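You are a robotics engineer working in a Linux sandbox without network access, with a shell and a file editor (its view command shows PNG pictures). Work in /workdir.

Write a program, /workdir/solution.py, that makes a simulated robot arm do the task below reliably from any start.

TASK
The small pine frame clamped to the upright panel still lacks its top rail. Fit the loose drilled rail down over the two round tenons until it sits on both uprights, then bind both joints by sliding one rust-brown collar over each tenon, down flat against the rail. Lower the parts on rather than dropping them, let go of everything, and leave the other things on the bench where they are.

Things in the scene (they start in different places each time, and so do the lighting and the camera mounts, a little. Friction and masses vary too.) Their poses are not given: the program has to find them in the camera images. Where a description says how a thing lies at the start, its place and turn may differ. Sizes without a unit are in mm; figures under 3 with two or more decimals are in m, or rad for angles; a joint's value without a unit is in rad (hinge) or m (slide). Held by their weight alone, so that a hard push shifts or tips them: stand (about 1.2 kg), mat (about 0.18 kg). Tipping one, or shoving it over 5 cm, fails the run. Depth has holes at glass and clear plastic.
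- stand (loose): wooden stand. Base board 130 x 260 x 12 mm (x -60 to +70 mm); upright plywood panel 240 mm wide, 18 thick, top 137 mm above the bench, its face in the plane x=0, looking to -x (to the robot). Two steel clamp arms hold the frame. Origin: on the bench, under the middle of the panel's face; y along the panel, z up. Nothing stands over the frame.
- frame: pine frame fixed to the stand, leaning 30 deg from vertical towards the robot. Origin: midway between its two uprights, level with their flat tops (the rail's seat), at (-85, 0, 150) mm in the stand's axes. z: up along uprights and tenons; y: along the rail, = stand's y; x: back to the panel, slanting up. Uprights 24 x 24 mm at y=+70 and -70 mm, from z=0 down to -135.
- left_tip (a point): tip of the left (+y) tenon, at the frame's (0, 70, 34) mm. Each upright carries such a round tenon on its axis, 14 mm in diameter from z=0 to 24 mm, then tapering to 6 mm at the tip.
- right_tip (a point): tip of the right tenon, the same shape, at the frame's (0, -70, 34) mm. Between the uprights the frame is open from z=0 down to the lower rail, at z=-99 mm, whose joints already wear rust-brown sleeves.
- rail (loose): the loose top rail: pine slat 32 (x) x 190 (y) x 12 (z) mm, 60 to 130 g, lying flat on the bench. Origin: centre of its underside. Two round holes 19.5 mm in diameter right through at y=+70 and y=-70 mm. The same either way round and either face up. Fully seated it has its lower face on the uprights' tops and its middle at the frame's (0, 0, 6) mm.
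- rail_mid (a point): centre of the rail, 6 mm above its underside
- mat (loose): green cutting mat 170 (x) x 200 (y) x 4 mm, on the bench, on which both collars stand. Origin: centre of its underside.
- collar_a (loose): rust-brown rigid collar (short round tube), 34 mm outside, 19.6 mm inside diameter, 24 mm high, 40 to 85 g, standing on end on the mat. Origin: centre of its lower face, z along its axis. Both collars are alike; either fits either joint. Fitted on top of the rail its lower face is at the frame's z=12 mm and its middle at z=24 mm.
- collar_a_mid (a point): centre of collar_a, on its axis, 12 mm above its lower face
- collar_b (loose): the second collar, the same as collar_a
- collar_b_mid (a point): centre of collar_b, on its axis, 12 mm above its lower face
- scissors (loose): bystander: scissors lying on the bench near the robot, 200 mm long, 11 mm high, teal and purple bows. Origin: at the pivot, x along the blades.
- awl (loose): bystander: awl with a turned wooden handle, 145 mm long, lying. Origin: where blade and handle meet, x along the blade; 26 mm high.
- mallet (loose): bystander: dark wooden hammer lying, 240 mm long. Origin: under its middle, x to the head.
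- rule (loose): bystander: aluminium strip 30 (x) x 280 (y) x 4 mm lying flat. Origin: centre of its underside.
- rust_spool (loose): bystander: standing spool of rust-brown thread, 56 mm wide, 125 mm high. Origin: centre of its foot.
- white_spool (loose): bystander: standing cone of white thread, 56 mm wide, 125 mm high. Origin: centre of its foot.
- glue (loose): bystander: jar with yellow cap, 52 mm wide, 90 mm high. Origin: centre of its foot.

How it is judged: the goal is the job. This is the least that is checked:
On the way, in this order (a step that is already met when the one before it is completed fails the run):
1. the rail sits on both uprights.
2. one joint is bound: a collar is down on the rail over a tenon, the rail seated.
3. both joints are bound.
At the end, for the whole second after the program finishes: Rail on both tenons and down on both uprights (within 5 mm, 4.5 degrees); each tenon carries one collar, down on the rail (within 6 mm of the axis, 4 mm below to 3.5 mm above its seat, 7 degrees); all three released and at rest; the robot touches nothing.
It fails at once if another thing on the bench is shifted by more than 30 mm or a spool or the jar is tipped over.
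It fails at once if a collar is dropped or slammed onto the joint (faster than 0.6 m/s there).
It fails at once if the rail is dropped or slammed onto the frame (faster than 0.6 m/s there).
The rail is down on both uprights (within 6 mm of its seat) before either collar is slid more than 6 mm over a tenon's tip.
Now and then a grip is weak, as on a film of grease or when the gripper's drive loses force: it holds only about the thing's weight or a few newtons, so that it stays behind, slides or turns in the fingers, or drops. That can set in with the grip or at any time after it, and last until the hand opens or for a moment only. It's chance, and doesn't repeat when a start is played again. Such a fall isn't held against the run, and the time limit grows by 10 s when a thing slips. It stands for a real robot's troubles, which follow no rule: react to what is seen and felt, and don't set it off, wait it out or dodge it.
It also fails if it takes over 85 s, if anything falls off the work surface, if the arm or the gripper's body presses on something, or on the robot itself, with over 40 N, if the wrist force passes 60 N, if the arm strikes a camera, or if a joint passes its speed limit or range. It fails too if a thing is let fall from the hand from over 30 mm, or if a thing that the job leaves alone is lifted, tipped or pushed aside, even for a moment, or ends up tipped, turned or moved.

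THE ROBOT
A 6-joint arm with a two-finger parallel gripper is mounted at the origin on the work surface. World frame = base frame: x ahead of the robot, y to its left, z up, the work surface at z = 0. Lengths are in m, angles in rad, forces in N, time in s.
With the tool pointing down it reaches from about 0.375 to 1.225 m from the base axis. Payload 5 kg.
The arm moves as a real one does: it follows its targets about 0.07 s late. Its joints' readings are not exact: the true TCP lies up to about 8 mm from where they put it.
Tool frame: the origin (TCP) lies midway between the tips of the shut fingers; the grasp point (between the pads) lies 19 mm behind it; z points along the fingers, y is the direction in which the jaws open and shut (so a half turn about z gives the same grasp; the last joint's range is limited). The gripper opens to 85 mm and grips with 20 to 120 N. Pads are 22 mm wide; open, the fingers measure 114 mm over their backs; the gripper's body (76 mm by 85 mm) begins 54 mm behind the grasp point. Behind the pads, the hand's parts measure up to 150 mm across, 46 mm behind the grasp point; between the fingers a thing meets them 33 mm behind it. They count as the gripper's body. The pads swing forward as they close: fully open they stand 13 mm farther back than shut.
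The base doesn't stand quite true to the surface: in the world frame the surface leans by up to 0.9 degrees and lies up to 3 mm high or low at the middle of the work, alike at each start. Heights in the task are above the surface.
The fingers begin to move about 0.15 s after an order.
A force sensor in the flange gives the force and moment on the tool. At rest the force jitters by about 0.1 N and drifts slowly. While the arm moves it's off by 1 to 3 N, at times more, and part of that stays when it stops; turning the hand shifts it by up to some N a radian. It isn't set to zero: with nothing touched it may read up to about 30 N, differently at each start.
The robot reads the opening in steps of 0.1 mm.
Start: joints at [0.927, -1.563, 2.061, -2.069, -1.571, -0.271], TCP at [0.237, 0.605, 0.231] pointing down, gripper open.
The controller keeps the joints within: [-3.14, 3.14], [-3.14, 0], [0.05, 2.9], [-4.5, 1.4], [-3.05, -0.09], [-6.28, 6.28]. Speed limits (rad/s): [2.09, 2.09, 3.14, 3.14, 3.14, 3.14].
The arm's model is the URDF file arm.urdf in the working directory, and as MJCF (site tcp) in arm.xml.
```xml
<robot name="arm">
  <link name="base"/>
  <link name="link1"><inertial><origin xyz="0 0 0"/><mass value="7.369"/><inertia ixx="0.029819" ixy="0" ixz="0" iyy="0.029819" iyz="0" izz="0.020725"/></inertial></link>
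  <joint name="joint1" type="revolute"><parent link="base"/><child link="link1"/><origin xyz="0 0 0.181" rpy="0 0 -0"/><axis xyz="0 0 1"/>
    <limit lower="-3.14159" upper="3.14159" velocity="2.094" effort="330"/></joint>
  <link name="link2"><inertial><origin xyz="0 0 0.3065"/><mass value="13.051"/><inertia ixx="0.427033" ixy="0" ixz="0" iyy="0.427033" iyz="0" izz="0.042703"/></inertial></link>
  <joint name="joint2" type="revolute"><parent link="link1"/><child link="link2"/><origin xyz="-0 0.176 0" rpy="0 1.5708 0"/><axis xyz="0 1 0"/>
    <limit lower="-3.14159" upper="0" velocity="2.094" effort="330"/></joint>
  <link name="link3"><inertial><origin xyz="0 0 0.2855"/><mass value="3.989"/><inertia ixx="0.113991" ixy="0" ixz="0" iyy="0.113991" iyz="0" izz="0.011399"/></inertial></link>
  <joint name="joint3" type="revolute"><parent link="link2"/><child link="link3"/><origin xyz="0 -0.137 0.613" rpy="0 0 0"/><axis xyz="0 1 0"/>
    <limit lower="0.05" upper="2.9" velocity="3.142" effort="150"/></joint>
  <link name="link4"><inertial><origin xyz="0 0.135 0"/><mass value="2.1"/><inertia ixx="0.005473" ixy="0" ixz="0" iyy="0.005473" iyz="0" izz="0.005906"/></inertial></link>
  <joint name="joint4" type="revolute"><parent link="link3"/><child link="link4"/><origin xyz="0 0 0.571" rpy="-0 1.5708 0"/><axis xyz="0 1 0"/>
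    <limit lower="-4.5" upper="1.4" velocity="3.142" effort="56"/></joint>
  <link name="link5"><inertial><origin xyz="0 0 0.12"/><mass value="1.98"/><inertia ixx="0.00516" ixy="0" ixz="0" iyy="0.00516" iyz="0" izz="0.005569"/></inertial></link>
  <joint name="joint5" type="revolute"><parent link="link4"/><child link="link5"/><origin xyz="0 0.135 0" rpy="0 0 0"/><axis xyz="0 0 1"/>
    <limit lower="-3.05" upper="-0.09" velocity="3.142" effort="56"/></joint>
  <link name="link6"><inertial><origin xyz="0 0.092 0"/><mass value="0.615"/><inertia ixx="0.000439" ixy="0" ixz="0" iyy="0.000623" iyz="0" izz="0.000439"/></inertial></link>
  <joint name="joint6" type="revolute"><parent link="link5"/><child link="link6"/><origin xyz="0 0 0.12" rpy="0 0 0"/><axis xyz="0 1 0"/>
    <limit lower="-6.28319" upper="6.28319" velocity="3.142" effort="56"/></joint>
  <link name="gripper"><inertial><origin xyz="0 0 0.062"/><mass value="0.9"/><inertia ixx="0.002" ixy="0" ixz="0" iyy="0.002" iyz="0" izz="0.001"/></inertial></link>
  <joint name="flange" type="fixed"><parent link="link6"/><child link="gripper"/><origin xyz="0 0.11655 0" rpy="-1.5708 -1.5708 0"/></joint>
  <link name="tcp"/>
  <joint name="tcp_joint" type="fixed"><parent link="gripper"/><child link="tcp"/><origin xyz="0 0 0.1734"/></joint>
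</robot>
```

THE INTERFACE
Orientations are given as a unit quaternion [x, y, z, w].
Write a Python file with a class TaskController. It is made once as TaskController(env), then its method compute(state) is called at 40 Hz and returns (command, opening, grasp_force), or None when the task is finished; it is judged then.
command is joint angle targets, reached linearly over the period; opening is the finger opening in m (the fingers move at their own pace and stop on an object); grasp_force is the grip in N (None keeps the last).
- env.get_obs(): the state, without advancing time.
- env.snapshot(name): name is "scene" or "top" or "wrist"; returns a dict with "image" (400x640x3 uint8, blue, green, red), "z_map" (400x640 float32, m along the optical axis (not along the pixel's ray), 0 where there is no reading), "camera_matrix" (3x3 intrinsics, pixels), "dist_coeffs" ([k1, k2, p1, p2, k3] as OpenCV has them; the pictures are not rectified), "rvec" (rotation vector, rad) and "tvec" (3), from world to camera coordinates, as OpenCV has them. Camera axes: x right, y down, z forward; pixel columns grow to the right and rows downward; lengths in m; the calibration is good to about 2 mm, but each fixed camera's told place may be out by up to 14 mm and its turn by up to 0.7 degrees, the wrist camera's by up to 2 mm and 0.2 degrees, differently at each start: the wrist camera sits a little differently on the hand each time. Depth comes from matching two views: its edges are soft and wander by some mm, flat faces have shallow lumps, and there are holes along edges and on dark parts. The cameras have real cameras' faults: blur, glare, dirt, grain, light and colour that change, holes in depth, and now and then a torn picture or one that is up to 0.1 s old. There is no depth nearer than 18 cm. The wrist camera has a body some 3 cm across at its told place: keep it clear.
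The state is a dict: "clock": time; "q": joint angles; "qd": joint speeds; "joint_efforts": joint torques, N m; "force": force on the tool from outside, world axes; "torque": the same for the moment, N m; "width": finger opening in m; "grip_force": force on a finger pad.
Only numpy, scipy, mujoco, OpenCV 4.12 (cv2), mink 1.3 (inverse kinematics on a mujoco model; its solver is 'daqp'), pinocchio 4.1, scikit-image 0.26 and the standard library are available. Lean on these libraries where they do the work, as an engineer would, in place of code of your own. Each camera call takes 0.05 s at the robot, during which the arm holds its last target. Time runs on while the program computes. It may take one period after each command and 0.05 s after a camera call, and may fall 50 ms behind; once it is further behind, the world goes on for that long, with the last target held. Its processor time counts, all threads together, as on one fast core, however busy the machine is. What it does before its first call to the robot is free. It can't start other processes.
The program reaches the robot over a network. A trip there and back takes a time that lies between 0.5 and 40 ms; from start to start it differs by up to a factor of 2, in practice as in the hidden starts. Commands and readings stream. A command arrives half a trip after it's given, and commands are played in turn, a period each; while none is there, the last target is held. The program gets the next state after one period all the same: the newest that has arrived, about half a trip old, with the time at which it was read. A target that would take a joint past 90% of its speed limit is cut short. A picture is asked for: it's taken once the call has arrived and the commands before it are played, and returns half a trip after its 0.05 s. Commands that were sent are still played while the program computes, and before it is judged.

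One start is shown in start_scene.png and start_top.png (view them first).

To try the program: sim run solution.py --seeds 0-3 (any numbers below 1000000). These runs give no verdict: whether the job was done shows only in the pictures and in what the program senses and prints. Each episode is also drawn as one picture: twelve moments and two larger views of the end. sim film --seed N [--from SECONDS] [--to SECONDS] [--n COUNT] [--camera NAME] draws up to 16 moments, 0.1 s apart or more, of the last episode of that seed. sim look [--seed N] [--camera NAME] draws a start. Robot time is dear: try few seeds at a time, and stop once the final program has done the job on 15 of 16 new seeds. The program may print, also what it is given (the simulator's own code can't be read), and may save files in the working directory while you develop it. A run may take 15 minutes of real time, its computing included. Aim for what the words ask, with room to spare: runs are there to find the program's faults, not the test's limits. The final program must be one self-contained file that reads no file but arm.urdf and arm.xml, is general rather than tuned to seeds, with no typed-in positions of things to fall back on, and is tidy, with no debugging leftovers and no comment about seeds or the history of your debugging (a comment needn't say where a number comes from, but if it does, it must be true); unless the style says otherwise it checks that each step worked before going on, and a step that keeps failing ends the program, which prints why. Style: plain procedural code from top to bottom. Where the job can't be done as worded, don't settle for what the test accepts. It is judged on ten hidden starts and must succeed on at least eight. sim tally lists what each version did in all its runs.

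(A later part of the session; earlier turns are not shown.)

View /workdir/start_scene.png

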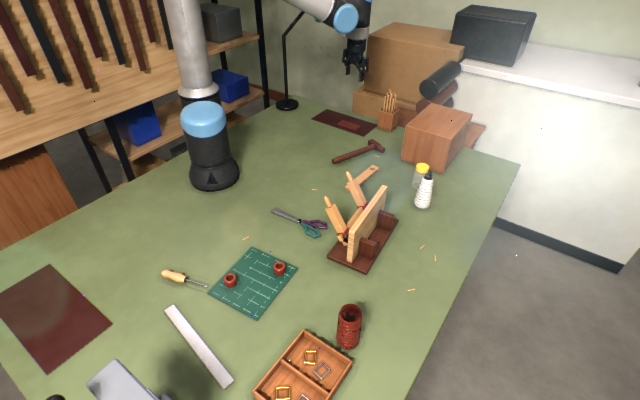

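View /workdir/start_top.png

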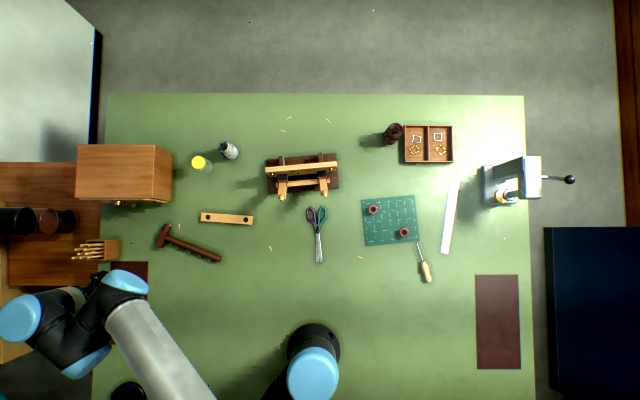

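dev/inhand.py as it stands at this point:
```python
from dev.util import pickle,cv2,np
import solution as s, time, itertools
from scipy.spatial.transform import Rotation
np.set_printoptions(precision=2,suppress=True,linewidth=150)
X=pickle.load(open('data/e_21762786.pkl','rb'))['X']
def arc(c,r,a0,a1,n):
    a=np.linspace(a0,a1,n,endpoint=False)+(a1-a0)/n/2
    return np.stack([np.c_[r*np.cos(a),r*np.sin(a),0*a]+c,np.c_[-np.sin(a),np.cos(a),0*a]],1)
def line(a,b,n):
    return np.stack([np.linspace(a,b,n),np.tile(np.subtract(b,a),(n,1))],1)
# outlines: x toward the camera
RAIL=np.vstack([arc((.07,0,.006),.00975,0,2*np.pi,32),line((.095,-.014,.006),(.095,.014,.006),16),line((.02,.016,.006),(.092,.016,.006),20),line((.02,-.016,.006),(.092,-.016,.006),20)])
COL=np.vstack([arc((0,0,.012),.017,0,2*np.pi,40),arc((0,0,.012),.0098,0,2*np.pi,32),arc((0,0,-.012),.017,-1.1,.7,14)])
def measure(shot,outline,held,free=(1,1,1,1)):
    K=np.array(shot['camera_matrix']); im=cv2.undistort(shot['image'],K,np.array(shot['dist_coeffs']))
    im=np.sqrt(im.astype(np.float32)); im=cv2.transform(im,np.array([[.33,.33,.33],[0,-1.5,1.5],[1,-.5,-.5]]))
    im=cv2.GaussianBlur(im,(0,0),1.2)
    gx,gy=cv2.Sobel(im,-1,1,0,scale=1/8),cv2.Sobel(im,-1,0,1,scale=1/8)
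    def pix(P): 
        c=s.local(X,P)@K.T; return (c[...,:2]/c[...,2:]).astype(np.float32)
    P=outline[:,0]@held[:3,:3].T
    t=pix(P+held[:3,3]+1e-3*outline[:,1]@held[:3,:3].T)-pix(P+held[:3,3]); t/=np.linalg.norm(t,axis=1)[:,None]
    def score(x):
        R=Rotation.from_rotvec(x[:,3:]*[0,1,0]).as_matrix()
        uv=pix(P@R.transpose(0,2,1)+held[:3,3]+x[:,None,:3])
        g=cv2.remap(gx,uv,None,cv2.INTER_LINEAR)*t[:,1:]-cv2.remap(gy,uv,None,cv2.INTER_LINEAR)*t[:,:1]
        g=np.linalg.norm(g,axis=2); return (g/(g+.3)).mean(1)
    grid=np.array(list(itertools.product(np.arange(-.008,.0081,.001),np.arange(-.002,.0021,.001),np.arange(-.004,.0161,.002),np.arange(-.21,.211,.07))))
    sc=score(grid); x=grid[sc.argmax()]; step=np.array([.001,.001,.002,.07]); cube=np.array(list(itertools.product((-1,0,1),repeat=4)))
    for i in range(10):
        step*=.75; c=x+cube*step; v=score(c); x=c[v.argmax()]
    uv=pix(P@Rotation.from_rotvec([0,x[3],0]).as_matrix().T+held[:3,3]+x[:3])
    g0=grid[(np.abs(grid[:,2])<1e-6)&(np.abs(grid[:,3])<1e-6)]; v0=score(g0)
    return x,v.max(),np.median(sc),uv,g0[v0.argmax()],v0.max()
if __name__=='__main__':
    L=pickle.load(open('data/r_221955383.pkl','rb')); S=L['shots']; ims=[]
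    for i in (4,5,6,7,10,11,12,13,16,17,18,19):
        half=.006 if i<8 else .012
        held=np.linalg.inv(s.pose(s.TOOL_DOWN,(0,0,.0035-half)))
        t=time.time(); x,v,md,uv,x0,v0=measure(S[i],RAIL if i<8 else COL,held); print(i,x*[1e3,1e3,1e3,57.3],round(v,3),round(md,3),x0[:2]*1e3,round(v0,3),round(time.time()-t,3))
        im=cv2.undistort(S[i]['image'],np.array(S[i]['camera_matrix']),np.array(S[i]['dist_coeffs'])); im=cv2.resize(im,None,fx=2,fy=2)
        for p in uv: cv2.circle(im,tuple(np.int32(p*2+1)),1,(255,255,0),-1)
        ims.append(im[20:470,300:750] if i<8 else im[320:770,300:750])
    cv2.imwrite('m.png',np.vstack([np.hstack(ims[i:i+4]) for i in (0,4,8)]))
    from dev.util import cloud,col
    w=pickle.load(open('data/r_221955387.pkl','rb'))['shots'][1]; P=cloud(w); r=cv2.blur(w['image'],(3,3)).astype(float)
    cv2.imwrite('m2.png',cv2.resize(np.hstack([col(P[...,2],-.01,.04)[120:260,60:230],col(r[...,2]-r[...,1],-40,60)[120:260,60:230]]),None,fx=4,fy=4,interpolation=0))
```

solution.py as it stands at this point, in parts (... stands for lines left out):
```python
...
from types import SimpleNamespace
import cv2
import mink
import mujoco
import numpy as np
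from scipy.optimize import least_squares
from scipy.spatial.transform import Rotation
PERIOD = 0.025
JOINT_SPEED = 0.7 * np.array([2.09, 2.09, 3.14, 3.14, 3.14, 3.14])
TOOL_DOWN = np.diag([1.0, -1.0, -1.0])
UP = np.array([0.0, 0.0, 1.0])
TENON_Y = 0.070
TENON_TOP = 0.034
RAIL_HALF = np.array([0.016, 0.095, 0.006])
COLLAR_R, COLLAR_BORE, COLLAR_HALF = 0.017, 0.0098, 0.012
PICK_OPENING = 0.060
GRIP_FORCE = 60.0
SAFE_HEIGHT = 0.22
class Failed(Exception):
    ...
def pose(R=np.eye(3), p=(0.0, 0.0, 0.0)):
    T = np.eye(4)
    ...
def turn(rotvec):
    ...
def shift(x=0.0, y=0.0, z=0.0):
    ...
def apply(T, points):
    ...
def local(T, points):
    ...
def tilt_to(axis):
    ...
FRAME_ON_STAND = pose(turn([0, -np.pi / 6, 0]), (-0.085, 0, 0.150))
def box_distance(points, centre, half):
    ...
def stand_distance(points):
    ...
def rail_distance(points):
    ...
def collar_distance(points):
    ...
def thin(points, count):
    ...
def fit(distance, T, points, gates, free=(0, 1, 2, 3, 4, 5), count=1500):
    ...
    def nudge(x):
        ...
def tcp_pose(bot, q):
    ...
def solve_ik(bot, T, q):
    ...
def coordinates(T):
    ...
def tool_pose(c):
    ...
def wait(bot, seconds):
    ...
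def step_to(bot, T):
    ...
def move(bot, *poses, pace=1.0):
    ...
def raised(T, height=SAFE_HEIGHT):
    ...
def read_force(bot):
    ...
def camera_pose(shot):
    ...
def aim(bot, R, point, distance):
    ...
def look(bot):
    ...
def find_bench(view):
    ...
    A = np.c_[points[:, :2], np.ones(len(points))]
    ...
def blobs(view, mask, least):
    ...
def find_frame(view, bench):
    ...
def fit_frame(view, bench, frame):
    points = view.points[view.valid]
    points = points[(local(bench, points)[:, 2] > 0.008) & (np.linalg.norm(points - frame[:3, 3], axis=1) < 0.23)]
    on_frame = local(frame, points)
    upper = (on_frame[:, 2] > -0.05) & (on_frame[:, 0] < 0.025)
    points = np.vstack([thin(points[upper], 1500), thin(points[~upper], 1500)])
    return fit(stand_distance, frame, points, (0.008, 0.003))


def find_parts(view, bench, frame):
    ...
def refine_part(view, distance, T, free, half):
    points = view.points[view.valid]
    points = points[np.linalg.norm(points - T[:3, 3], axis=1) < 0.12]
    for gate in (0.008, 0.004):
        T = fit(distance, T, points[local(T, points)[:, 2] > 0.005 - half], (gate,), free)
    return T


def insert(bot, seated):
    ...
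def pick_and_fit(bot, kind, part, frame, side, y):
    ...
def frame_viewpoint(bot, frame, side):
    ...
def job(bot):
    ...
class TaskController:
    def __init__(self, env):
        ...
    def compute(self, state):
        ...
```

```bash
cd /workdir; cp solution.py dev/v1.py; cat > solution.py <<'E'
"""Fit the top rail over the frame's two tenons, then slide a collar over each tenon.

Everything is measured with the wrist camera. The frame and the loose parts are found by fitting
their shapes to depth. A part in the hand is too near for depth, so its outline is fitted to the
colour picture. The frame and the held part are seen through the same camera, so most of that
camera's mounting error cancels when one is lined up with the other.

The job is a procedure, `job`, near the end of the file. Whatever takes robot time is a generator
that yields one command a period. Lengths are in m, angles in rad, poses are 4x4 matrices.
"""
from itertools import product
from types import SimpleNamespace

import cv2
import mink
import mujoco
import numpy as np
from scipy.optimize import least_squares
from scipy.spatial.transform import Rotation

PERIOD = 0.025
JOINT_SPEED = 0.7 * np.array([2.09, 2.09, 3.14, 3.14, 3.14, 3.14])
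UP = np.array([0.0, 0.0, 1.0])
TOOL_DOWN = np.diag([1.0, -1.0, -1.0])
SAFE_HEIGHT = 0.22      # the TCP travels at least this high, clear of the tenons
OPENING = 0.060
GRIP_FORCE = 60.0
PAD_HALF = 0.011
TIP_GAP = 0.0035        # the fingertips stay this far above a part's lower face
TOUCH_FORCE = 4.0
CRASH_FORCE = 35.0
MAX_SETBACKS = 4        # failed tries allowed at each of the three steps

TENON_Y, TENON_TOP = 0.070, 0.034
RAIL_HALF, HOLE_R = np.array([0.095, 0.016, 0.006]), 0.00975
COLLAR_R, BORE_R, COLLAR_HALF = 0.017, 0.0098, 0.012

# The space the hand sweeps on its way to a grasp: low and high corners in the tool frame.
HAND_BOXES = np.array([[(-0.012, -0.043, -0.3), (0.012, 0.043, 0.0)],        # fingers
                       [(-0.020, -0.072, -0.3), (0.020, 0.072, -0.036)],     # their links
                       [(-0.040, -0.075, -0.3), (0.040, 0.075, -0.068)],     # body
                       [(0.030, -0.020, -0.3), (0.097, 0.042, -0.122)],      # camera
                       [(-0.065, -0.075, -0.3), (0.065, 0.075, -0.170)]])    # wrist

# Wide views of the bench, tried in turn: x and y of the spot looked at, distance, lean of the hand.
SURVEYS = [(0.58, 0.0, 0.64, 0.0), (0.52, 0.0, 0.50, 0.55), (0.45, 0.30, 0.55, 0.0),
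           (0.45, -0.30, 0.55, 0.0), (0.75, 0.0, 0.60, 0.0), (0.36, 0.0, 0.55, -0.2)]


class Setback(Exception):
    """A try failed; the hand is empty and clear, and the step can be tried again."""


class GiveUp(Exception):
    """The job cannot go on."""


# ---------------------------------------------------------------- geometry

def turn(x=0.0, y=0.0, z=0.0):
    return Rotation.from_rotvec([x, y, z]).as_matrix()


def pose(R, p=(0.0, 0.0, 0.0)):
    T = np.eye(4)
    T[:3, :3], T[:3, 3] = R, p
    return T


def shift(x=0.0, y=0.0, z=0.0):
    return pose(np.eye(3), (x, y, z))


def apply(T, points):
    return np.asarray(points) @ T[:3, :3].T + T[:3, 3]


def local(T, points):
    return (points - T[:3, 3]) @ T[:3, :3]


def unit(v):
    return v / max(np.linalg.norm(v), 1e-12)


def tilt_to(axis):
    """Rotation vector of the least turn that takes z onto the axis."""
    return unit(np.cross(UP, axis)) * np.arctan2(np.hypot(axis[0], axis[1]), axis[2])


def axes(z, towards):
    """Orientation with the given z axis, and its x axis as near as can be to `towards`."""
    y = unit(np.cross(z, towards))
    return np.c_[np.cross(y, z), y, z]


def angle_between(A, B):
    return np.arccos(np.clip((np.trace(A[:3, :3].T @ B[:3, :3]) - 1) / 2, -1, 1))


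def thin(points, count):
    return points[::len(points) // count + 1]


# ---------------------------------------------------------------- shapes

FRAME_ON_STAND = pose(turn(y=-np.pi / 6), (-0.085, 0, 0.150))


def box_distance(points, centre, half):
    d = np.abs(points - centre) - half
    return np.linalg.norm(np.maximum(d, 0), axis=1) + np.minimum(d.max(axis=1), 0)


def stand_distance(points):
    """Signed distance to the panel, base board, uprights and tenons, in the frame's axes."""
    on_stand = apply(FRAME_ON_STAND, points)
    folded = np.c_[points[:, 0], np.abs(points[:, 1]) - TENON_Y, points[:, 2]]
    radius = np.interp(folded[:, 2], [0.024, TENON_TOP], [0.007, 0.003])
    tenon = np.maximum(np.hypot(folded[:, 0], folded[:, 1]) - radius,
                       np.abs(folded[:, 2] - TENON_TOP / 2) - TENON_TOP / 2)
    return np.min([box_distance(on_stand, (0.009, 0, 0.0685), (0.009, 0.120, 0.0685)),
                   box_distance(on_stand, (0.005, 0, 0.006), (0.065, 0.130, 0.006)),
                   box_distance(folded, (0, 0, -0.0675), (0.012, 0.012, 0.0675)), tenon], axis=0)


def rail_distance(points):
    """Signed distance to the rail, from its centre, with x along its length."""
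    from_hole = np.hypot(np.abs(points[:, 0]) - TENON_Y, points[:, 1])
    return np.maximum(box_distance(points, 0, RAIL_HALF), HOLE_R - from_hole)


def collar_distance(points):
    """Signed distance to a collar, from its centre, with z along its axis."""
    section = np.c_[np.hypot(points[:, 0], points[:, 1]), points[:, 2]]
    return box_distance(section, ((COLLAR_R + BORE_R) / 2, 0), ((COLLAR_R - BORE_R) / 2, COLLAR_HALF))


def arc(centre, radius, count, start=0.0, stop=2 * np.pi):
    """Points and tangents along a round edge."""
    a = np.linspace(start, stop, count, endpoint=False)
    return np.stack([radius * np.c_[np.cos(a), np.sin(a), 0 * a] + centre,
                     np.c_[-np.sin(a), np.cos(a), 0 * a]], axis=1)


def segment(start, stop, count):
    """Points and tangents along a straight edge."""
    return np.stack([np.linspace(start, stop, count),
                     np.tile(unit(np.subtract(stop, start)), (count, 1))], axis=1)


# `outline` is the edges the camera sees when it is on the held part's +x side. `spins` are the turns
# about z that leave the part looking the same. `grips` are (offset along x, lean of the hand).
RAIL = SimpleNamespace(
    name="rail", distance=rail_distance, half=RAIL_HALF[2], width=2 * RAIL_HALF[1], seat=0.006,
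    spins=[0.0, np.pi], grips=[(0.0, 0.0), (0.0, 0.4), (0.035, 0.0), (0.035, 0.4)],
    outline=np.vstack([arc((TENON_Y, 0, 0.006), HOLE_R, 32),
                       segment((0.095, -0.014, 0.006), (0.095, 0.014, 0.006), 16),
                       segment((0.030, 0.016, 0.006), (0.092, 0.016, 0.006), 20),
                       segment((0.030, -0.016, 0.006), (0.092, -0.016, 0.006), 20)]))
COLLAR = SimpleNamespace(
    name="collar", distance=collar_distance, half=COLLAR_HALF, width=2 * COLLAR_R, seat=0.024,
    spins=np.arange(16) * np.pi / 8, grips=[(0.0, 0.0), (0.0, 0.4), (0.0, 0.85)],
    outline=np.vstack([arc((0, 0, COLLAR_HALF), COLLAR_R, 40), arc((0, 0, COLLAR_HALF), BORE_R, 32),
                       arc((0, 0, -COLLAR_HALF), COLLAR_R, 14, -1.0, 0.8)]))


# ---------------------------------------------------------------- moving

def solve_ik(bot, T, q):
    """Joint angles near q that put the tool at T, or None."""
    bot.arm.update(q)
    bot.task.set_target(mink.SE3.from_matrix(T))
    for _ in range(25):
        step = mink.solve_ik(bot.arm, [bot.task], 1.0, "daqp", 1e-6)
        bot.arm.integrate_inplace(step / max(1.0, 2 * np.abs(step).max()), 1.0)
        if np.abs(step).max() < 1e-3:
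            return bot.arm.q.copy() if np.abs(bot.task.compute_error(bot.arm)).max() < 1e-3 else None
    return None


def joints_for(bot, T, q):
    q = solve_ik(bot, T, q)
    if q is None:
        raise GiveUp(f"the arm cannot reach {T[:3, 3].round(3)}")
    return q


def reachable(bot, T):
    """Whether the arm gets there without folding so far that it might touch itself."""
    q = solve_ik(bot, T, bot.q)
    return q is not None and q[2] < 2.72


def to_coordinates(T):
    """Position, tilt and heading of the tool. Interpolating these never winds up the last joint."""
    tilt = tilt_to(-T[:3, 2])
    x_axis = turn(*-tilt) @ T[:3, 0]
    return np.r_[T[:3, 3], tilt[:2], np.arctan2(x_axis[1], x_axis[0])]


def from_coordinates(c):
    return pose(turn(c[3], c[4]) @ turn(z=c[5]) @ TOOL_DOWN, c[:3])


def raised(T):
    return shift(z=max(0.0, SAFE_HEIGHT - T[2, 3])) @ T


def wait(bot, seconds):
    for _ in range(round(seconds / PERIOD)):
        yield bot.q, bot.opening, GRIP_FORCE


def step_to(bot, T):
    bot.target, bot.q = T, joints_for(bot, T, bot.q)
    yield from wait(bot, PERIOD)


def move(bot, *poses):
    """Go through the poses in straight minimum-jerk legs that overlap a little at the corners."""
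    stops = np.array([to_coordinates(T) for T in (bot.target, *poses)])
    legs = np.diff(stops, axis=0)
    q, times = bot.q, []
    for stop, leg in zip(stops, legs):
        travel = np.zeros(6)
        for share in (0.25, 0.5, 0.75, 1.0):
            q, before = joints_for(bot, from_coordinates(stop + share * leg), q), q
            travel = np.maximum(travel, 4 * np.abs(q - before))
        times.append(max(1.875 * (travel / JOINT_SPEED).max(), 2 * np.linalg.norm(leg[:3]) ** 0.5,
                         np.linalg.norm(leg[3:]) ** 0.5, PERIOD))
    times = np.array(times)
    starts = np.r_[0, np.cumsum(times[:-1] - 0.4 * np.minimum(times[:-1], times[1:]))]
    first_force = np.array(bot.state["force"])
    for t in np.arange(PERIOD, starts[-1] + times[-1] + PERIOD, PERIOD):
        s = np.clip((t - starts) / times, 0, 1)
        yield from step_to(bot, from_coordinates(stops[0] + s ** 3 * (10 - 15 * s + 6 * s * s) @ legs))
        if np.linalg.norm(bot.state["force"] - first_force) > CRASH_FORCE:
            raise GiveUp("the hand ran into something")


def lower(bot, goal, axis, beyond=0.0, kind=None):
    """Go slowly down the axis to the goal or a little beyond, giving way to sideways force.

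    Stops on contact, or if the part held is lost. Returns the distance left to the goal.
    """
    readings = []
    yield from wait(bot, 0.1)
    for _ in range(4):
        yield from wait(bot, PERIOD)
        readings.append(bot.state["force"])
    zero = np.mean(readings, axis=0)
    gap, aside = (bot.target[:3, 3] - goal[:3, 3]) @ axis, np.zeros(3)
    while gap > -beyond and (kind is None or holding(bot, kind)):
        force = bot.state["force"] - zero
        if force @ axis > TOUCH_FORCE:
            break
        sideways = force - (force @ axis) * axis
        aside += unit(sideways) * np.clip(np.linalg.norm(sideways) - 1.5, 0, 5) * 0.003 * PERIOD
        gap -= np.clip(4 * gap, 0.006, 0.03) * PERIOD
        yield from step_to(bot, shift(*(gap * axis + aside)) @ goal)
    return gap


def holding(bot, kind):
    return abs(bot.state["width"] - kind.width) < 0.006


def let_go(bot):
    bot.opening = OPENING
    for _ in range(60):
        yield from wait(bot, PERIOD)
        if bot.state["width"] > OPENING - 0.004:
            return
    raise GiveUp("the hand does not open")


# ---------------------------------------------------------------- seeing in depth

def camera_pose(shot):
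    return np.linalg.inv(pose(turn(*np.ravel(shot["rvec"])), np.ravel(shot["tvec"])))


def aim(bot, R, point, distance):
    """Tool pose that shows the point in the middle of the part of the picture above the fingers."""
    return raised(pose(R, point - R @ apply(bot.camera, distance * unit(np.array([0, -0.18, 1])))))


def look(bot):
    """Let the arm settle, then take a picture: a world point and a redness for each pixel."""
    yield from wait(bot, 0.25)
    shot = bot.env.snapshot("wrist")
    colour = cv2.blur(shot["image"], (3, 3)).astype(np.float32)
    return SimpleNamespace(points=apply(camera_pose(shot), bot.rays * shot["z_map"][..., None]),
                           valid=shot["z_map"] > 0, redness=colour[..., 2] - colour[..., 1])


def blobs(view, mask, least):
    """The points of each connected patch of the mask that has at least so many pixels."""
    mask = mask & view.valid
    joined = cv2.morphologyEx(mask.astype(np.uint8), cv2.MORPH_CLOSE, np.ones((3, 3)))
    labels, points = cv2.connectedComponents(joined)[1][mask], view.points[mask]
    return [points[labels == i] for i in np.flatnonzero(np.bincount(labels) >= least)]


def fit(distance, T, points, gates, freedoms=6):
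    """Refine the pose of a shape on the points that lie within each gate of its surface in turn."""
    def nudge(x):
        step = np.r_[x, np.zeros(6 - freedoms)]
        return pose(turn(*10 * step[3:]), step[:3])

    for gate in gates:
        near = local(T, points)
        near = near[np.abs(distance(near)) < gate]
        if len(near) < 20:
            break
        T = T @ nudge(least_squares(lambda x: distance(local(nudge(x), near)), np.zeros(freedoms),
                                    loss="cauchy", f_scale=gate / 4, x_scale=1e-3, ftol=1e-3, max_nfev=12).x)
    return T


def misfit(distance, T, points):
    return np.minimum(np.abs(distance(local(T, points))), 0.004).mean()


def find_bench(view):
    """A pose whose xy plane is the work surface."""
    points = thin(view.points[view.valid], 5000)
    A = np.c_[points[:, :2], np.ones(len(points))]
    plane = np.zeros(3)
    for gate in (0.03, 0.01, 0.005, 0.003, 0.002):
        flat = np.abs(A @ plane - points[:, 2]) < gate
        plane = np.linalg.lstsq(A[flat], points[flat, 2], rcond=None)[0]
    return pose(turn(*tilt_to(np.array([-plane[0], -plane[1], 1.0]))), (0, 0, plane[2]))


def fit_frame(view, bench, guess):
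    """The frame's pose near the guess, or None if the stand's shape is not there."""
    points = view.points[view.valid]
    points = points[(local(bench, points)[:, 2] > 0.008) & (np.linalg.norm(points - guess[:3, 3], axis=1) < 0.23)]
    x, _, z = local(guess, points).T
    upper = (z > -0.05) & (x < 0.025)
    points = np.vstack([thin(points[upper], 1000), thin(points[~upper], 1000)])
    frame = fit(stand_distance, guess, points, (0.012, 0.004, 0.002))
    on_surface = np.abs(stand_distance(local(frame, points))) < 0.002
    return frame if on_surface.sum() > 450 and angle_between(frame, guess) < 0.15 else None


def find_frame(view, bench):
    """Find the bare frame by its tenons: two small high spots the right distance apart."""
    high = local(bench, view.points)[..., 2] > 0.158
    tops = [b.mean(axis=0) for b in blobs(view, high, 15) if np.ptp(b, axis=0).max() < 0.06]
    for left, right in product(tops, tops):
        span = left - right
        if span[1] > 0 and abs(np.linalg.norm(span) - 2 * TENON_Y) < 0.012:
            R = axes(bench[:3, 2], np.cross(span, UP)) @ FRAME_ON_STAND[:3, :3]
            frame = fit_frame(view, bench, pose(R, (left + right) / 2 - R @ (0.003, 0, 0.02)))
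            if frame is not None:
                return frame
    return None


def fit_rail(points, scene):
    """The pose of the rail that these points show, or None if they show something else."""
    centre = points.mean(axis=0)
    along, _, normal = np.linalg.svd(points - centre, full_matrices=False)[2]
    T = pose(axes(normal * np.sign(normal[2]), along), centre)
    low, high = np.percentile(local(T, points), [1, 99], axis=0)
    if not (0.165 < high[0] - low[0] < 0.205 and 0.024 < high[1] - low[1] < 0.045):
        return None
    T = fit(rail_distance, T @ shift(*(low + high)[:2] / 2, -RAIL.half), points, (0.008, 0.004))
    return T if misfit(rail_distance, T, points) < 0.0014 else None


def fit_collar(points, scene):
    """The pose of the collar that these points show, on end or lying, or None."""
    low, high = np.percentile(points, [3, 97], axis=0)
    if not (0.016 < min((high - low)[:2]) and 0.024 < max(high - low) < 0.046):
        return None
    top, up = np.r_[(low + high)[:2] / 2, high[2]], scene.bench[:3, 2]
    on_end = fit(collar_distance, pose(scene.bench[:3, :3], top - COLLAR_HALF * up), points, (0.008, 0.004), 3)
    tipped = [on_end] + [pose(turn(z=a) @ turn(y=np.pi / 2), top - COLLAR_R * up) for a in np.arange(3) * np.pi / 3]
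    best, least = on_end, misfit(collar_distance, on_end, points)
    if least > 0.0009:
        for T in tipped:
            T = fit(collar_distance, T, points, (0.012, 0.004), 5)
            if misfit(collar_distance, T, points) < 0.75 * least:
                best, least = T, misfit(collar_distance, T, points) / 0.75
    return best if misfit(collar_distance, best, points) < 0.0017 else None


def find_parts(view, scene, kind):
    """Poses of the loose parts of this kind in view, the one nearest the frame first."""
    height = local(scene.bench, view.points)[..., 2]
    mask = view.valid & (height > (0.007 if kind is RAIL else 0.016)) & (view.redness > 3)
    on_frame = local(scene.frame, view.points[mask])
    loose = stand_distance(on_frame) > 0.005
    for fitted_kind, T in scene.fitted:
        loose &= fitted_kind.distance(local(T, on_frame)) > 0.008
    mask[mask] = loose
    found = [(fit_rail if kind is RAIL else fit_collar)(thin(b, 600), scene) for b in blobs(view, mask, 60)]
    return sorted((T for T in found if T is not None), key=lambda T: np.linalg.norm((T - scene.frame)[:3, 3]))


def level_at(points, y, inner, outer):
    """Height over the rail's seat of what lies in a ring round this place, or nan."""
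    radius = np.hypot(points[:, 0] + 0.002, points[:, 1] - y)
    z = points[(radius > inner) & (radius < outer) & (np.abs(points[:, 2] - 0.03) < 0.05), 2]
    return np.percentile(z, 70) if len(z) > 25 else np.nan


# ---------------------------------------------------------------- seeing the part in the hand

def edge_scorer(bot, kind, held):
    """Take a picture. Returns a function that rates slips (x, y, z, turn about y) of the held part
    by how well its outline then lies on edges of brightness or colour."""
    K = bot.lens[0]
    image = np.sqrt(cv2.undistort(bot.env.snapshot("wrist")["image"], *bot.lens).astype(np.float32))
    opponent = np.array([[0.33, 0.33, 0.33], [0, -1.5, 1.5], [1, -0.5, -0.5]])
    image = cv2.GaussianBlur(cv2.transform(image, opponent), (0, 0), 1.2)
    slopes = cv2.Sobel(image, -1, 1, 0, scale=1 / 8), cv2.Sobel(image, -1, 0, 1, scale=1 / 8)

    def pixels(points):
        seen = local(bot.camera, points + held[:3, 3]) @ K.T
        return (seen[..., :2] / seen[..., 2:]).astype(np.float32)

    points, tangents = (kind.outline @ held[:3, :3].T).transpose(1, 0, 2)
    along = pixels(points + 0.001 * tangents) - pixels(points)
    along /= np.linalg.norm(along, axis=1, keepdims=True)

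    def score(slips):
        turns = Rotation.from_rotvec(slips[:, 3:] * (0, 1, 0)).as_matrix()
        at = pixels(points @ turns.transpose(0, 2, 1) + slips[:, None, :3])
        du, dv = (cv2.remap(slope, at, None, cv2.INTER_LINEAR) for slope in slopes)
        strength = np.linalg.norm(du * along[:, 1:] - dv * along[:, :1], axis=2)
        return (strength / (strength + 0.3)).mean(axis=1)

    return score


def best_slip(score, low, high):
    """The best rated slip between the bounds, or None if none stands out."""
    step = np.array([0.001, 0.001, 0.002, 0.06])
    grid = np.array(list(product(*map(np.arange, low, np.add(high, step / 2), step))))
    scores = score(grid)
    slip = grid[scores.argmax()]
    around = np.array(list(product((0, -1, 1), repeat=4))) * step * np.less(low, high)
    for size in 0.7 ** np.arange(1, 8):
        trials = slip + size * around
        slip = trials[score(trials).argmax()]
    return slip if score(slip[None])[0] > np.median(scores) + 0.1 else None


def slipped(held, slip):
    return pose(turn(y=slip[3]) @ held[:3, :3], held[:3, 3] + slip[:3])


def first_sight(bot, kind, held):
    """Measure where the jaws have put the part. Returns a record of the grip, or None."""
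    score = edge_scorer(bot, kind, held)
    centred = best_slip(score, (-0.008, -0.004, 0, 0), (0.008, 0.004, 0, 0))
    if centred is None:
        return None
    room = np.array([0.003, 0, 0.004, 0.06])
    reading = best_slip(score, centred - room, centred + room)
    return SimpleNamespace(planned=held, centred=centred, reading=centred if reading is None else reading)


def held_now(bot, kind, grip):
    """The part's pose in the tool frame, or None if it cannot be made out.

    Blur and rounded rims bias the distance read from an outline, so only a clear change since the
    first sight counts as a slip.
    """
    for _ in range(2):
        reading = best_slip(edge_scorer(bot, kind, grip.planned),
                            grip.reading - (0.008, 0, 0.008, 0.24), grip.reading + (0.008, 0, 0.018, 0.24))
        if reading is not None:
            change = reading - grip.reading
            clear = np.abs(change) > (0.0012, 0, 0.0025, 0.04 if kind is RAIL else 0.08)
            return slipped(grip.planned, grip.centred + change * clear.any())
    return None


# ---------------------------------------------------------------- planning

def hand_on_part(kind, offset, lean):
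    """Tool pose in the part's axes, leaning towards +x, the fingertips just above its lower face."""
    height = TIP_GAP + PAD_HALF * np.sin(lean)
    x = offset - np.tan(lean) * (1.25 * kind.half - height)
    return pose(turn(y=lean) @ TOOL_DOWN, (x, 0, height - kind.half))


def clearance(tool, obstacles):
    """Room between the hand's way in and the obstacles, overlooking a few stray points."""
    points = local(tool, obstacles)
    room = np.min([box_distance(points, (low + high) / 2, (high - low) / 2) for low, high in HAND_BOXES], axis=0)
    return np.sort(np.r_[room, np.ones(4)])[3]


def plan_grasp(bot, scene, view, kind, part):
    """Choose a grasp with room round it that needs little leaning or turning of the hand.

    Returns the part's pose, turned so that its +x faces the camera, and the tool's; or None.
    """
    points = view.points[view.valid]
    points = np.vstack([thin(points[local(scene.bench, points)[:, 2] > 0.009], 12000), scene.tall])
    points = points[np.linalg.norm(points - part[:3, 3], axis=1) < 0.25]
    obstacles = thin(points[kind.distance(local(part, points)) > 0.009], 4000)
    tips = [(x, y, 0) for x in (-PAD_HALF, PAD_HALF) for y in (-0.037, 0.037)]
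    options = []
    for end in (1, -1):
        towards = part[:3, 0] if kind is RAIL else UP + 0.1 * scene.facing[:, 0]
        for spin, (offset, lean) in product(kind.spins, kind.grips):
            turned = pose(axes(end * part[:3, 2], towards) @ turn(z=spin), part[:3, 3])
            tool = turned @ hand_on_part(kind, offset, lean)
            if -tool[2, 2] > 0.6 and local(scene.bench, apply(tool, tips))[:, 2].min() > -0.002:
                effort = lean + 10 * offset + abs(tool[2, 1]) + 0.1 * angle_between(tool, scene.facing)
                options.append((effort, turned, tool))
    best, least = None, np.inf
    for effort, turned, tool in sorted(options, key=lambda option: option[0]):
        if effort > least:
            break
        room = clearance(tool, obstacles)
        cost = effort + 40 * max(0.0, 0.02 - room)
        if room > 0.003 and cost < least and all(reachable(bot, T) for T in (tool, way_in(tool)[0])):
            best, least = (turned, tool), cost
    return best


def way_in(tool):
    """Poses from safe height down to just short of a grasp."""
    back = tool @ shift(z=-0.14)
    return [raised(back), tool @ shift(z=-0.025)] if -tool[2, 2] > 0.99 else \
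        [raised(back), back, tool @ shift(z=-0.025)]


def plan_seat(scene, kind, y, held):
    """The seated pose of the part that keeps the hand most upright and facing the usual way."""
    seats = [scene.frame @ pose(turn(z=np.pi / 2 + spin), (0, y, kind.seat)) for spin in kind.spins]

    def effort(seat):
        tool = seat @ np.linalg.inv(held)
        return tool[2, 2] + 0.1 * angle_between(tool, scene.facing)

    return min(seats, key=effort)


# ---------------------------------------------------------------- the steps

def wide_view(bot, x, y, distance, lean):
    yield from move(bot, raised(bot.target), aim(bot, turn(y=-lean) @ TOOL_DOWN, np.array([x, y, 0]), distance))
    return (yield from look(bot))


def survey(bot):
    """Find the bench, the frame and the loose parts."""
    for viewpoint in SURVEYS:
        view = yield from wide_view(bot, *viewpoint)
        bench = find_bench(view)
        frame = find_frame(view, bench)
        if frame is not None:
            break
    else:
        raise GiveUp("the frame cannot be found")
    points = view.points[view.valid]
    scene = SimpleNamespace(bench=bench, frame=frame, fitted=[],
                            tall=thin(points[local(bench, points)[:, 2] > 0.045], 8000))
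    scene.spotted = {kind.name: [(T, view) for T in find_parts(view, scene, kind)] for kind in (RAIL, COLLAR)}
    # The hand faces so that its camera points away from the stand when it picks up the rail.
    on_right = any(T[1, 3] < frame[1, 3] for T, _ in scene.spotted[RAIL.name])
    scene.facing = frame[:3, :3] @ turn(z=-np.pi / 2 if on_right else np.pi / 2) @ TOOL_DOWN
    return scene


def inspect_frame(bot, scene):
    """Measure the frame from close by. Returns whether the rail is seated, and the unbound tenons."""
    yield from move(bot, raised(bot.target), aim(bot, scene.facing, apply(scene.frame, (0, 0, 0.015)), 0.31))
    for _ in range(3):
        view = yield from look(bot)
        frame = fit_frame(view, scene.bench, scene.frame)
        if frame is not None:
            break
    else:
        raise GiveUp("the frame is no longer where it was")
    points = local(frame, view.points[view.valid])
    seated = all(abs(level_at(points, y, 0, 0.009) - 0.012) < 0.003 for y in (-0.038, 0.038))
    bound = [y for y in (-TENON_Y, TENON_Y) if abs(level_at(points, y, 0.011, 0.016) - 0.036) < 0.003]
    scene.frame = frame
    scene.fitted = [(COLLAR, shift(-0.002, y, COLLAR.seat)) for y in bound]
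    if seated:
        scene.fitted.append((RAIL, pose(turn(z=np.pi / 2), (-0.002, 0, RAIL.seat))))
    return seated, [y for y in (-TENON_Y, TENON_Y) if y not in bound]


def locate(bot, scene, kind):
    """Find a loose part and measure it from close by. Returns its pose and the tool's for a grasp."""
    spotted, seen = scene.spotted[kind.name], False
    for viewpoint in [None, *SURVEYS]:
        if viewpoint is not None:
            view = yield from wide_view(bot, *viewpoint)
            spotted[:] = [(T, view) for T in find_parts(view, scene, kind)]
        while spotted:
            rough, view = spotted.pop(0)
            plan = plan_grasp(bot, scene, view, kind, rough)
            heading = to_coordinates(pose(scene.facing) if plan is None else plan[1])[5]
            above = aim(bot, turn(z=heading) @ TOOL_DOWN, rough[:3, 3], 0.34)
            if not reachable(bot, above):
                continue
            yield from move(bot, raised(bot.target), above)
            for _ in range(2):
                view = yield from look(bot)
                near = [T for T in find_parts(view, scene, kind) if np.linalg.norm((T - rough)[:3, 3]) < 0.05]
                if near:
                    seen, plan = True, plan_grasp(bot, scene, view, kind, near[0])
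                    break
            if plan is not None and (near or stand_distance(local(scene.frame, rough[None, :3, 3]))[0] < 0.1):
                return plan
    raise GiveUp(f"there is no room to grasp the {kind.name}" if seen else f"the {kind.name} cannot be found")


def set_down(bot, tool):
    """Put the part back where it was picked up, and withdraw."""
    yield from move(bot, tool @ shift(z=-0.025))
    yield from lower(bot, tool, -tool[:3, 2], beyond=0.002)
    yield from let_go(bot)
    yield from move(bot, *way_in(tool)[::-1])


def pick_up(bot, scene, kind, part, tool):
    """Grasp the part and lift it a little. Returns the record of the grip."""
    yield from move(bot, *way_in(tool))
    gap = yield from lower(bot, tool, -tool[:3, 2])
    if gap > 0.004:
        yield from move(bot, *way_in(tool)[::-1])
        raise Setback(f"the fingers met something on the way to the {kind.name}")
    if gap > 0:
        yield from move(bot, bot.target @ shift(z=-0.002))
    tool = bot.target
    bot.opening = 0.0
    yield from wait(bot, 0.6)
    grip = first_sight(bot, kind, np.linalg.inv(tool) @ part) if holding(bot, kind) else None
    if grip is not None:
        yield from move(bot, tool @ shift(z=-0.025))
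        yield from wait(bot, 0.15)
        if holding(bot, kind) and bot.state["grip_force"] > 0.6 * GRIP_FORCE:
            return grip
        if holding(bot, kind):
            yield from set_down(bot, tool)
            raise Setback(f"the grip on the {kind.name} went weak")
    yield from let_go(bot)
    yield from move(bot, *way_in(tool)[::-1])
    raise Setback(f"the {kind.name} stayed behind")


def fit_part(bot, scene, kind, y, grip, tool):
    """Carry the part over the frame, lower it onto its seat and let go."""
    axis = scene.frame[:3, 2]
    held = slipped(grip.planned, grip.centred)
    seat = plan_seat(scene, kind, y, held)
    over_tips = TENON_TOP + 0.010 + kind.half - kind.seat

    def hand_at(gap):
        return shift(*gap * axis) @ seat @ np.linalg.inv(held)

    high = raised(hand_at(over_tips + 0.04))
    yield from move(bot, *way_in(tool)[-2::-1], high, hand_at(over_tips))
    for _ in range(2):
        now = held_now(bot, kind, grip) if holding(bot, kind) else None
        if now is None:
            break
        held = now
        yield from move(bot, hand_at(over_tips))
        yield from lower(bot, hand_at(0), axis, beyond=0.003, kind=kind)
        if not holding(bot, kind):
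            break
        now = held_now(bot, kind, grip)
        if local(seat, (bot.target @ (held if now is None else now))[:3, 3])[2] < 0.006:
            yield from let_go(bot)
            yield from move(bot, bot.target @ shift(z=-0.05))
            return
        yield from move(bot, hand_at(over_tips))
    yield from move(bot, high)
    if not holding(bot, kind):
        yield from let_go(bot)
        raise Setback(f"the {kind.name} slipped out of the fingers")
    yield from move(bot, *way_in(tool))
    yield from set_down(bot, tool)
    raise Setback(f"the {kind.name} could not be lined up with the frame")


def start(bot):
    """Read where the arm is, and the wrist camera's mounting and lens."""
    shot = bot.env.snapshot("wrist")
    bot.q = np.array(bot.state["q"])
    bot.arm.update(bot.q)
    bot.target = bot.arm.get_transform_frame_to_world("tcp", "site").as_matrix()
    bot.camera = np.linalg.inv(bot.target) @ camera_pose(shot)
    bot.lens = np.array(shot["camera_matrix"]), np.array(shot["dist_coeffs"])
    size = shot["z_map"].shape[::-1]
    flat = cv2.initInverseRectificationMap(*bot.lens, np.eye(3), np.eye(3), size, cv2.CV_32FC2)[0]
    bot.rays = np.dstack([flat, np.ones(flat.shape[:2])])


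def job(bot):
    start(bot)
    scene = yield from survey(bot)
    seated, unbound = yield from inspect_frame(bot, scene)
    setbacks = 0
    while not seated or unbound:
        if not seated and len(unbound) < 2:
            raise GiveUp("a collar is on a tenon, but the rail is not seated")
        kind, y = (COLLAR, unbound[0]) if seated else (RAIL, 0.0)
        done_before, trouble = len(scene.fitted), f"the {kind.name} is not on its seat"
        part, tool = yield from locate(bot, scene, kind)
        try:
            grip = yield from pick_up(bot, scene, kind, part, tool)
        except Setback as setback:
            trouble = setback
            scene.spotted[kind.name].insert(0, (part, None))
        else:
            try:
                yield from fit_part(bot, scene, kind, y, grip, tool)
            except Setback as setback:
                trouble = setback
            seated, unbound = yield from inspect_frame(bot, scene)
        if len(scene.fitted) > done_before:
            setbacks = 0
            print(f"{bot.state['clock']:.1f} s: {kind.name} fitted")
            continue
        setbacks += 1
        print(f"{bot.state['clock']:.1f} s: {trouble}")
        if setbacks > MAX_SETBACKS:
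            raise GiveUp(f"fitting the {kind.name} keeps failing")
    print("Done: the rail is seated and both joints are bound.")


class TaskController:
    def __init__(self, env):
        self.bot = SimpleNamespace(env=env, opening=OPENING, state=None,
                                   arm=mink.Configuration(mujoco.MjModel.from_xml_path("arm.xml")),
                                   task=mink.FrameTask("tcp", "site", position_cost=1.0, orientation_cost=1.0))
        self.steps = job(self.bot)

    def compute(self, state):
        self.bot.state = state
        try:
            return next(self.steps, None)
        except GiveUp as reason:
            print("Stopped:", reason)
            return None
E
python3 - <<'E'
import re
s=open('/workdir/solution.py').read()
# the spotted list holds poses only; rough planning uses the tall obstacles alone
s=s.replace('''def plan_grasp(bot, scene, view, kind, part):''','''def plan_grasp(bot, scene, kind, part, view=None):''')
s=s.replace('''    points = view.points[view.valid]
    points = np.vstack([thin(points[local(scene.bench, points)[:, 2] > 0.009], 12000), scene.tall])
''','''    points = scene.tall
    if view is not None:
        seen = view.points[view.valid]
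        points = np.vstack([points, thin(seen[local(scene.bench, seen)[:, 2] > 0.009], 12000)])
''')
s=s.replace('{kind.name: [(T, view) for T in find_parts(view, scene, kind)] for kind in (RAIL, COLLAR)}','{kind.name: find_parts(view, scene, kind) for kind in (RAIL, COLLAR)}')
s=s.replace('for T, _ in scene.spotted','for T in scene.spotted')
s=s.replace('spotted[:] = [(T, view) for T in find_parts(view, scene, kind)]','spotted[:] = find_parts(view, scene, kind)')
s=s.replace('rough, view = spotted.pop(0)','rough = spotted.pop(0)').replace('plan_grasp(bot, scene, view, kind, rough)','plan_grasp(bot, scene, kind, rough)').replace('plan_grasp(bot, scene, view, kind, near[0])','plan_grasp(bot, scene, kind, near[0], view)').replace('insert(0, (part, None))','insert(0, part)')
open('/workdir/solution.py','w').write(s)
E
cat > dev/off.py <<'E'
import solution as s, pickle, glob, numpy as np, time, cv2
from types import SimpleNamespace as NS
np.set_printoptions(precision=3,suppress=True,linewidth=150)
def mkbot(shot,q):
    c=s.TaskController(NS(snapshot=lambda n:shot)); b=c.bot; b.state={'q':q}; s.start(b); return b
def view(b,shot):
    b.env=NS(snapshot=lambda n:shot); g=s.look(b)
    try:
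        while 1: next(g)
    except StopIteration as e: return e.value
def show(sc,v,tag):
    for k in (s.RAIL,s.COLLAR):
        t=time.time(); P=s.find_parts(v,sc,k); print('  ',tag,k.name,[(s.local(sc.bench,T[:3,3]),np.degrees(np.arccos(min(1,T[:3,2]@sc.bench[:3,2]))).round(1).item()) for T in P],round(time.time()-t,2))
if __name__=='__main__':
    om=s.misfit
    def mf(*a):
        r=om(*a); print('     mis',a[0].__name__,round(r*1e3,2),len(a[2])); return r
    s.misfit=mf
    sets=[]
    for f in sorted(glob.glob('data/e_*')):
        o=pickle.load(open(f,'rb')); sets.append([o[n] for n in ('survey','f1','f0','l','r')])
    S=pickle.load(open('data/r_221955383.pkl','rb'))['shots']; sets.append([S[i] for i in (1,2,3,9,15)])
    for st in sets:
        b=mkbot(st[0],st[0]['st']['q']); v=view(b,st[0]); bench=s.find_bench(v); t=time.time(); fr=s.find_frame(v,bench); print('frame',fr[:3,3],time.time()-t)
        sc=NS(bench=bench,frame=fr,fitted=[])
        for i,x in enumerate(st):
            if i!=1: show(sc,view(b,x),i)
    for i in (2,8,14,20):
        v=view(b,S[i]); f=s.fit_frame(v,bench,fr); p=s.local(f,v.points[v.valid]); print(f[:3,3]*1e3,[round(1e3*float(s.level_at(p,y,0,.009)),1) for y in (-.038,.038)],[round(1e3*float(s.level_at(p,y,.011,.016)),1) for y in (-.07,.07)])
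E
OMP_NUM_THREADS=1 python3 -m dev.off
```

```text
frame [ 0.584 -0.042  0.144] 0.07178759574890137
     mis rail_distance 0.92 466
   0 rail [(array([ 0.502, -0.272,  0.006]), 0.5)] 0.03
     mis collar_distance 1.99 436
     mis collar_distance 1.97 436
     mis collar_distance 2.29 436
     mis collar_distance 2.26 436
     mis collar_distance 2.3 436
     mis collar_distance 1.99 436
     mis collar_distance 0.96 337
     mis collar_distance 0.94 337
     mis collar_distance 1.73 337
     mis collar_distance 1.73 337
     mis collar_distance 1.8 337
     mis collar_distance 0.96 337
     mis collar_distance 0.98 278
     mis collar_distance 0.96 278
     mis collar_distance 1.73 278
     mis collar_distance 1.7 278
     mis collar_distance 1.7 278
     mis collar_distance 0.98 278
   0 collar [(array([0.494, 0.226, 0.015]), 0.0), (array([0.59 , 0.308, 0.015]), 0.0)] 0.16
     mis rail_distance 0.68 597
   2 rail [(array([ 0.504, -0.271,  0.004]), 0.8)] 0.03
     mis collar_distance 0.72 391
     mis collar_distance 0.72 391
     mis collar_distance 0.64 360
     mis collar_distance 0.64 360
   2 collar [(array([0.495, 0.229, 0.015]), 0.0), (array([0.591, 0.309, 0.015]), 0.0)] 0.03
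   3 rail [] 0.01
     mis collar_distance 1.89 589
     mis collar_distance 1.89 589
     mis collar_distance 2.28 589
     mis collar_distance 2.22 589
     mis collar_distance 2.23 589
     mis collar_distance 1.89 589
     mis collar_distance 0.6 417
     mis collar_distance 0.6 417
     mis collar_distance 0.6 354
     mis collar_distance 0.6 354
   3 collar [(array([0.495, 0.223, 0.016]), 0.0), (array([0.591, 0.304, 0.016]), 0.0)] 0.09
     mis rail_distance 0.58 560
   4 rail [(array([ 0.503, -0.269,  0.006]), 0.5)] 0.02
   4 collar [] 0.01
frame [0.554 0.012 0.145] 0.05624127388000488
     mis rail_distance 0.94 469
   0 rail [(array([ 0.536, -0.265,  0.006]), 0.3)] 0.03
     mis collar_distance 2.17 373
     mis collar_distance 2.08 373
     mis collar_distance 2.15 373
     mis collar_distance 2.17 373
     mis collar_distance 2.12 373
     mis collar_distance 2.17 373
     mis collar_distance 1.01 334
     mis collar_distance 1.0 334
     mis collar_distance 1.67 334
     mis collar_distance 1.73 334
     mis collar_distance 1.87 334
     mis collar_distance 1.01 334
     mis collar_distance 1.13 272
     mis collar_distance 1.07 272
     mis collar_distance 1.72 272
     mis collar_distance 1.54 272
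     mis collar_distance 1.67 272
     mis collar_distance 1.13 272
   0 collar [(array([0.421, 0.279, 0.015]), 0.0), (array([0.539, 0.359, 0.015]), 0.0)] 0.16
     mis rail_distance 0.62 583
   2 rail [(array([ 0.537, -0.263,  0.003]), 0.7)] 0.04
     mis collar_distance 2.55 510
     mis collar_distance 2.47 510
     mis collar_distance 2.33 510
     mis collar_distance 2.41 510
     mis collar_distance 2.41 510
     mis collar_distance 2.55 510
     mis collar_distance 0.92 123
     mis collar_distance 0.89 123
     mis collar_distance 1.2 123
     mis collar_distance 1.57 123
     mis collar_distance 1.36 123
     mis collar_distance 0.92 123
   2 collar [(array([0.64 , 0.07 , 0.056]), 0.0)] 0.12
   3 rail [] 0.01
     mis collar_distance 0.59 438
     mis collar_distance 0.59 438
     mis collar_distance 0.67 396
     mis collar_distance 0.67 396
   3 collar [(array([0.424, 0.276, 0.017]), 0.0), (array([0.541, 0.357, 0.017]), 0.0)] 0.03
     mis rail_distance 0.63 584
   4 rail [(array([ 0.537, -0.26 ,  0.005]), 0.2)] 0.03
     mis collar_distance 1.68 417
     mis collar_distance 1.28 417
     mis collar_distance 1.72 417
     mis collar_distance 1.57 417
     mis collar_distance 1.57 417
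     mis collar_distance 1.68 417
   4 collar [(array([ 0.605, -0.04 ,  0.068]), 0.0)] 0.08
frame [ 0.585 -0.005  0.143] 0.06612825393676758
     mis rail_distance 0.95 460
   0 rail [(array([ 0.515, -0.262,  0.006]), 0.2)] 0.02
     mis collar_distance 1.93 574
     mis collar_distance 1.92 574
     mis collar_distance 2.21 574
     mis collar_distance 2.13 574
     mis collar_distance 2.22 574
     mis collar_distance 1.93 574
     mis collar_distance 1.05 312
     mis collar_distance 1.01 312
     mis collar_distance 1.52 312
     mis collar_distance 1.69 312
     mis collar_distance 1.64 312
     mis collar_distance 1.05 312
     mis collar_distance 0.91 225
     mis collar_distance 0.89 225
     mis collar_distance 1.49 225
     mis collar_distance 1.56 225
     mis collar_distance 1.51 225
     mis collar_distance 0.91 225
   0 collar [(array([0.466, 0.245, 0.015]), 0.0), (array([0.573, 0.326, 0.016]), 0.0)] 0.19
     mis rail_distance 0.62 564
   2 rail [(array([ 0.516, -0.261,  0.005]), 0.1)] 0.04
     mis collar_distance 2.62 479
     mis collar_distance 2.46 479
     mis collar_distance 2.38 479
     mis collar_distance 2.34 479
     mis collar_distance 2.38 479
     mis collar_distance 2.62 479
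     mis collar_distance 0.72 422
     mis collar_distance 0.72 422
   2 collar [(array([0.576, 0.328, 0.015]), 0.0)] 0.1
   3 rail [] 0.01
     mis collar_distance 0.63 411
     mis collar_distance 0.63 411
     mis collar_distance 0.54 352
     mis collar_distance 0.54 352
   3 collar [(array([0.466, 0.242, 0.016]), 0.0), (array([0.576, 0.324, 0.016]), 0.0)] 0.02
     mis rail_distance 0.62 562
   4 rail [(array([ 0.515, -0.258,  0.006]), 0.4)] 0.02
     mis collar_distance 1.49 461
     mis collar_distance 0.94 461
     mis collar_distance 0.94 461
     mis collar_distance 1.29 461
     mis collar_distance 1.18 461
     mis collar_distance 1.24 461
     mis collar_distance 0.94 461
   4 collar [(array([ 0.639, -0.047,  0.071]), 30.0)] 0.09
frame [0.609 0.028 0.145] 0.059322357177734375
     mis rail_distance 0.92 597
   0 rail [(array([ 0.517, -0.28 ,  0.006]), 0.6)] 0.03
     mis collar_distance 1.46 356
     mis collar_distance 1.46 356
     mis collar_distance 1.88 356
     mis collar_distance 1.56 356
     mis collar_distance 1.91 356
     mis collar_distance 1.46 356
     mis collar_distance 0.93 308
     mis collar_distance 0.9 308
     mis collar_distance 1.66 308
     mis collar_distance 1.71 308
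     mis collar_distance 1.71 308
     mis collar_distance 0.93 308
     mis collar_distance 1.0 242
     mis collar_distance 0.97 242
     mis collar_distance 1.43 242
     mis collar_distance 1.34 242
     mis collar_distance 1.54 242
     mis collar_distance 1.0 242
   0 collar [(array([0.49 , 0.216, 0.014]), 0.0), (array([0.568, 0.312, 0.015]), 0.0), (array([0.713, 0.411, 0.078]), 0.0)] 0.21
   2 rail [] 0.02
     mis collar_distance 0.71 384
     mis collar_distance 0.71 384
     mis collar_distance 0.58 362
     mis collar_distance 0.58 362
   2 collar [(array([0.491, 0.218, 0.014]), 0.0), (array([0.569, 0.314, 0.014]), 0.0)] 0.03
   3 rail [] 0.01
     mis collar_distance 0.63 391
     mis collar_distance 0.63 391
     mis collar_distance 0.63 335
     mis collar_distance 0.63 335
   3 collar [(array([0.491, 0.211, 0.017]), 0.0), (array([0.569, 0.307, 0.016]), 0.0)] 0.02
     mis rail_distance 0.58 570
   4 rail [(array([ 0.517, -0.275,  0.006]), 0.9)] 0.01
   4 collar [] 0.0
frame [0.608 0.029 0.145] 0.05568695068359375
     mis rail_distance 0.94 546
   0 rail [(array([ 0.518, -0.279,  0.006]), 1.9)] 0.03
     mis collar_distance 1.38 318
     mis collar_distance 1.37 318
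     mis collar_distance 2.12 318
     mis collar_distance 1.67 318
     mis collar_distance 1.64 318
     mis collar_distance 1.38 318
     mis collar_distance 0.93 263
     mis collar_distance 0.92 263
     mis collar_distance 1.5 263
     mis collar_distance 1.6 263
     mis collar_distance 1.6 263
     mis collar_distance 0.93 263
     mis collar_distance 1.05 220
     mis collar_distance 1.03 220
     mis collar_distance 1.45 220
     mis collar_distance 1.43 220
     mis collar_distance 1.54 220
     mis collar_distance 1.05 220
   0 collar [(array([0.49 , 0.216, 0.015]), 0.0), (array([0.567, 0.312, 0.015]), 0.0), (array([0.713, 0.413, 0.079]), 0.0)] 0.17
     mis rail_distance 0.66 569
   2 rail [(array([ 0.52 , -0.277,  0.006]), 0.2)] 0.02
   2 collar [] 0.01
   3 rail [] 0.01
     mis collar_distance 1.76 493
     mis collar_distance 1.72 493
     mis collar_distance 1.96 493
     mis collar_distance 1.96 493
     mis collar_distance 1.95 493
     mis collar_distance 1.76 493
     mis collar_distance 0.62 332
     mis collar_distance 0.62 332
     mis collar_distance 0.6 354
     mis collar_distance 0.6 354
   3 collar [(array([0.491, 0.21 , 0.017]), 0.0), (array([0.568, 0.307, 0.016]), 0.0)] 0.07
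   4 rail [] 0.01
     mis collar_distance 0.6 333
     mis collar_distance 0.6 333
   4 collar [(array([0.491, 0.212, 0.016]), 0.0)] 0.02
[611.033  28.356 144.862] [nan, nan] [-0.0, -0.2]
[611.362  28.431 144.944] [12.5, 12.5] [12.6, 12.4]
[611.544  28.432 144.853] [12.5, 12.6] [36.4, 12.6]
[611.873  28.415 145.219] [12.3, 12.1] [36.3, 35.9]
```

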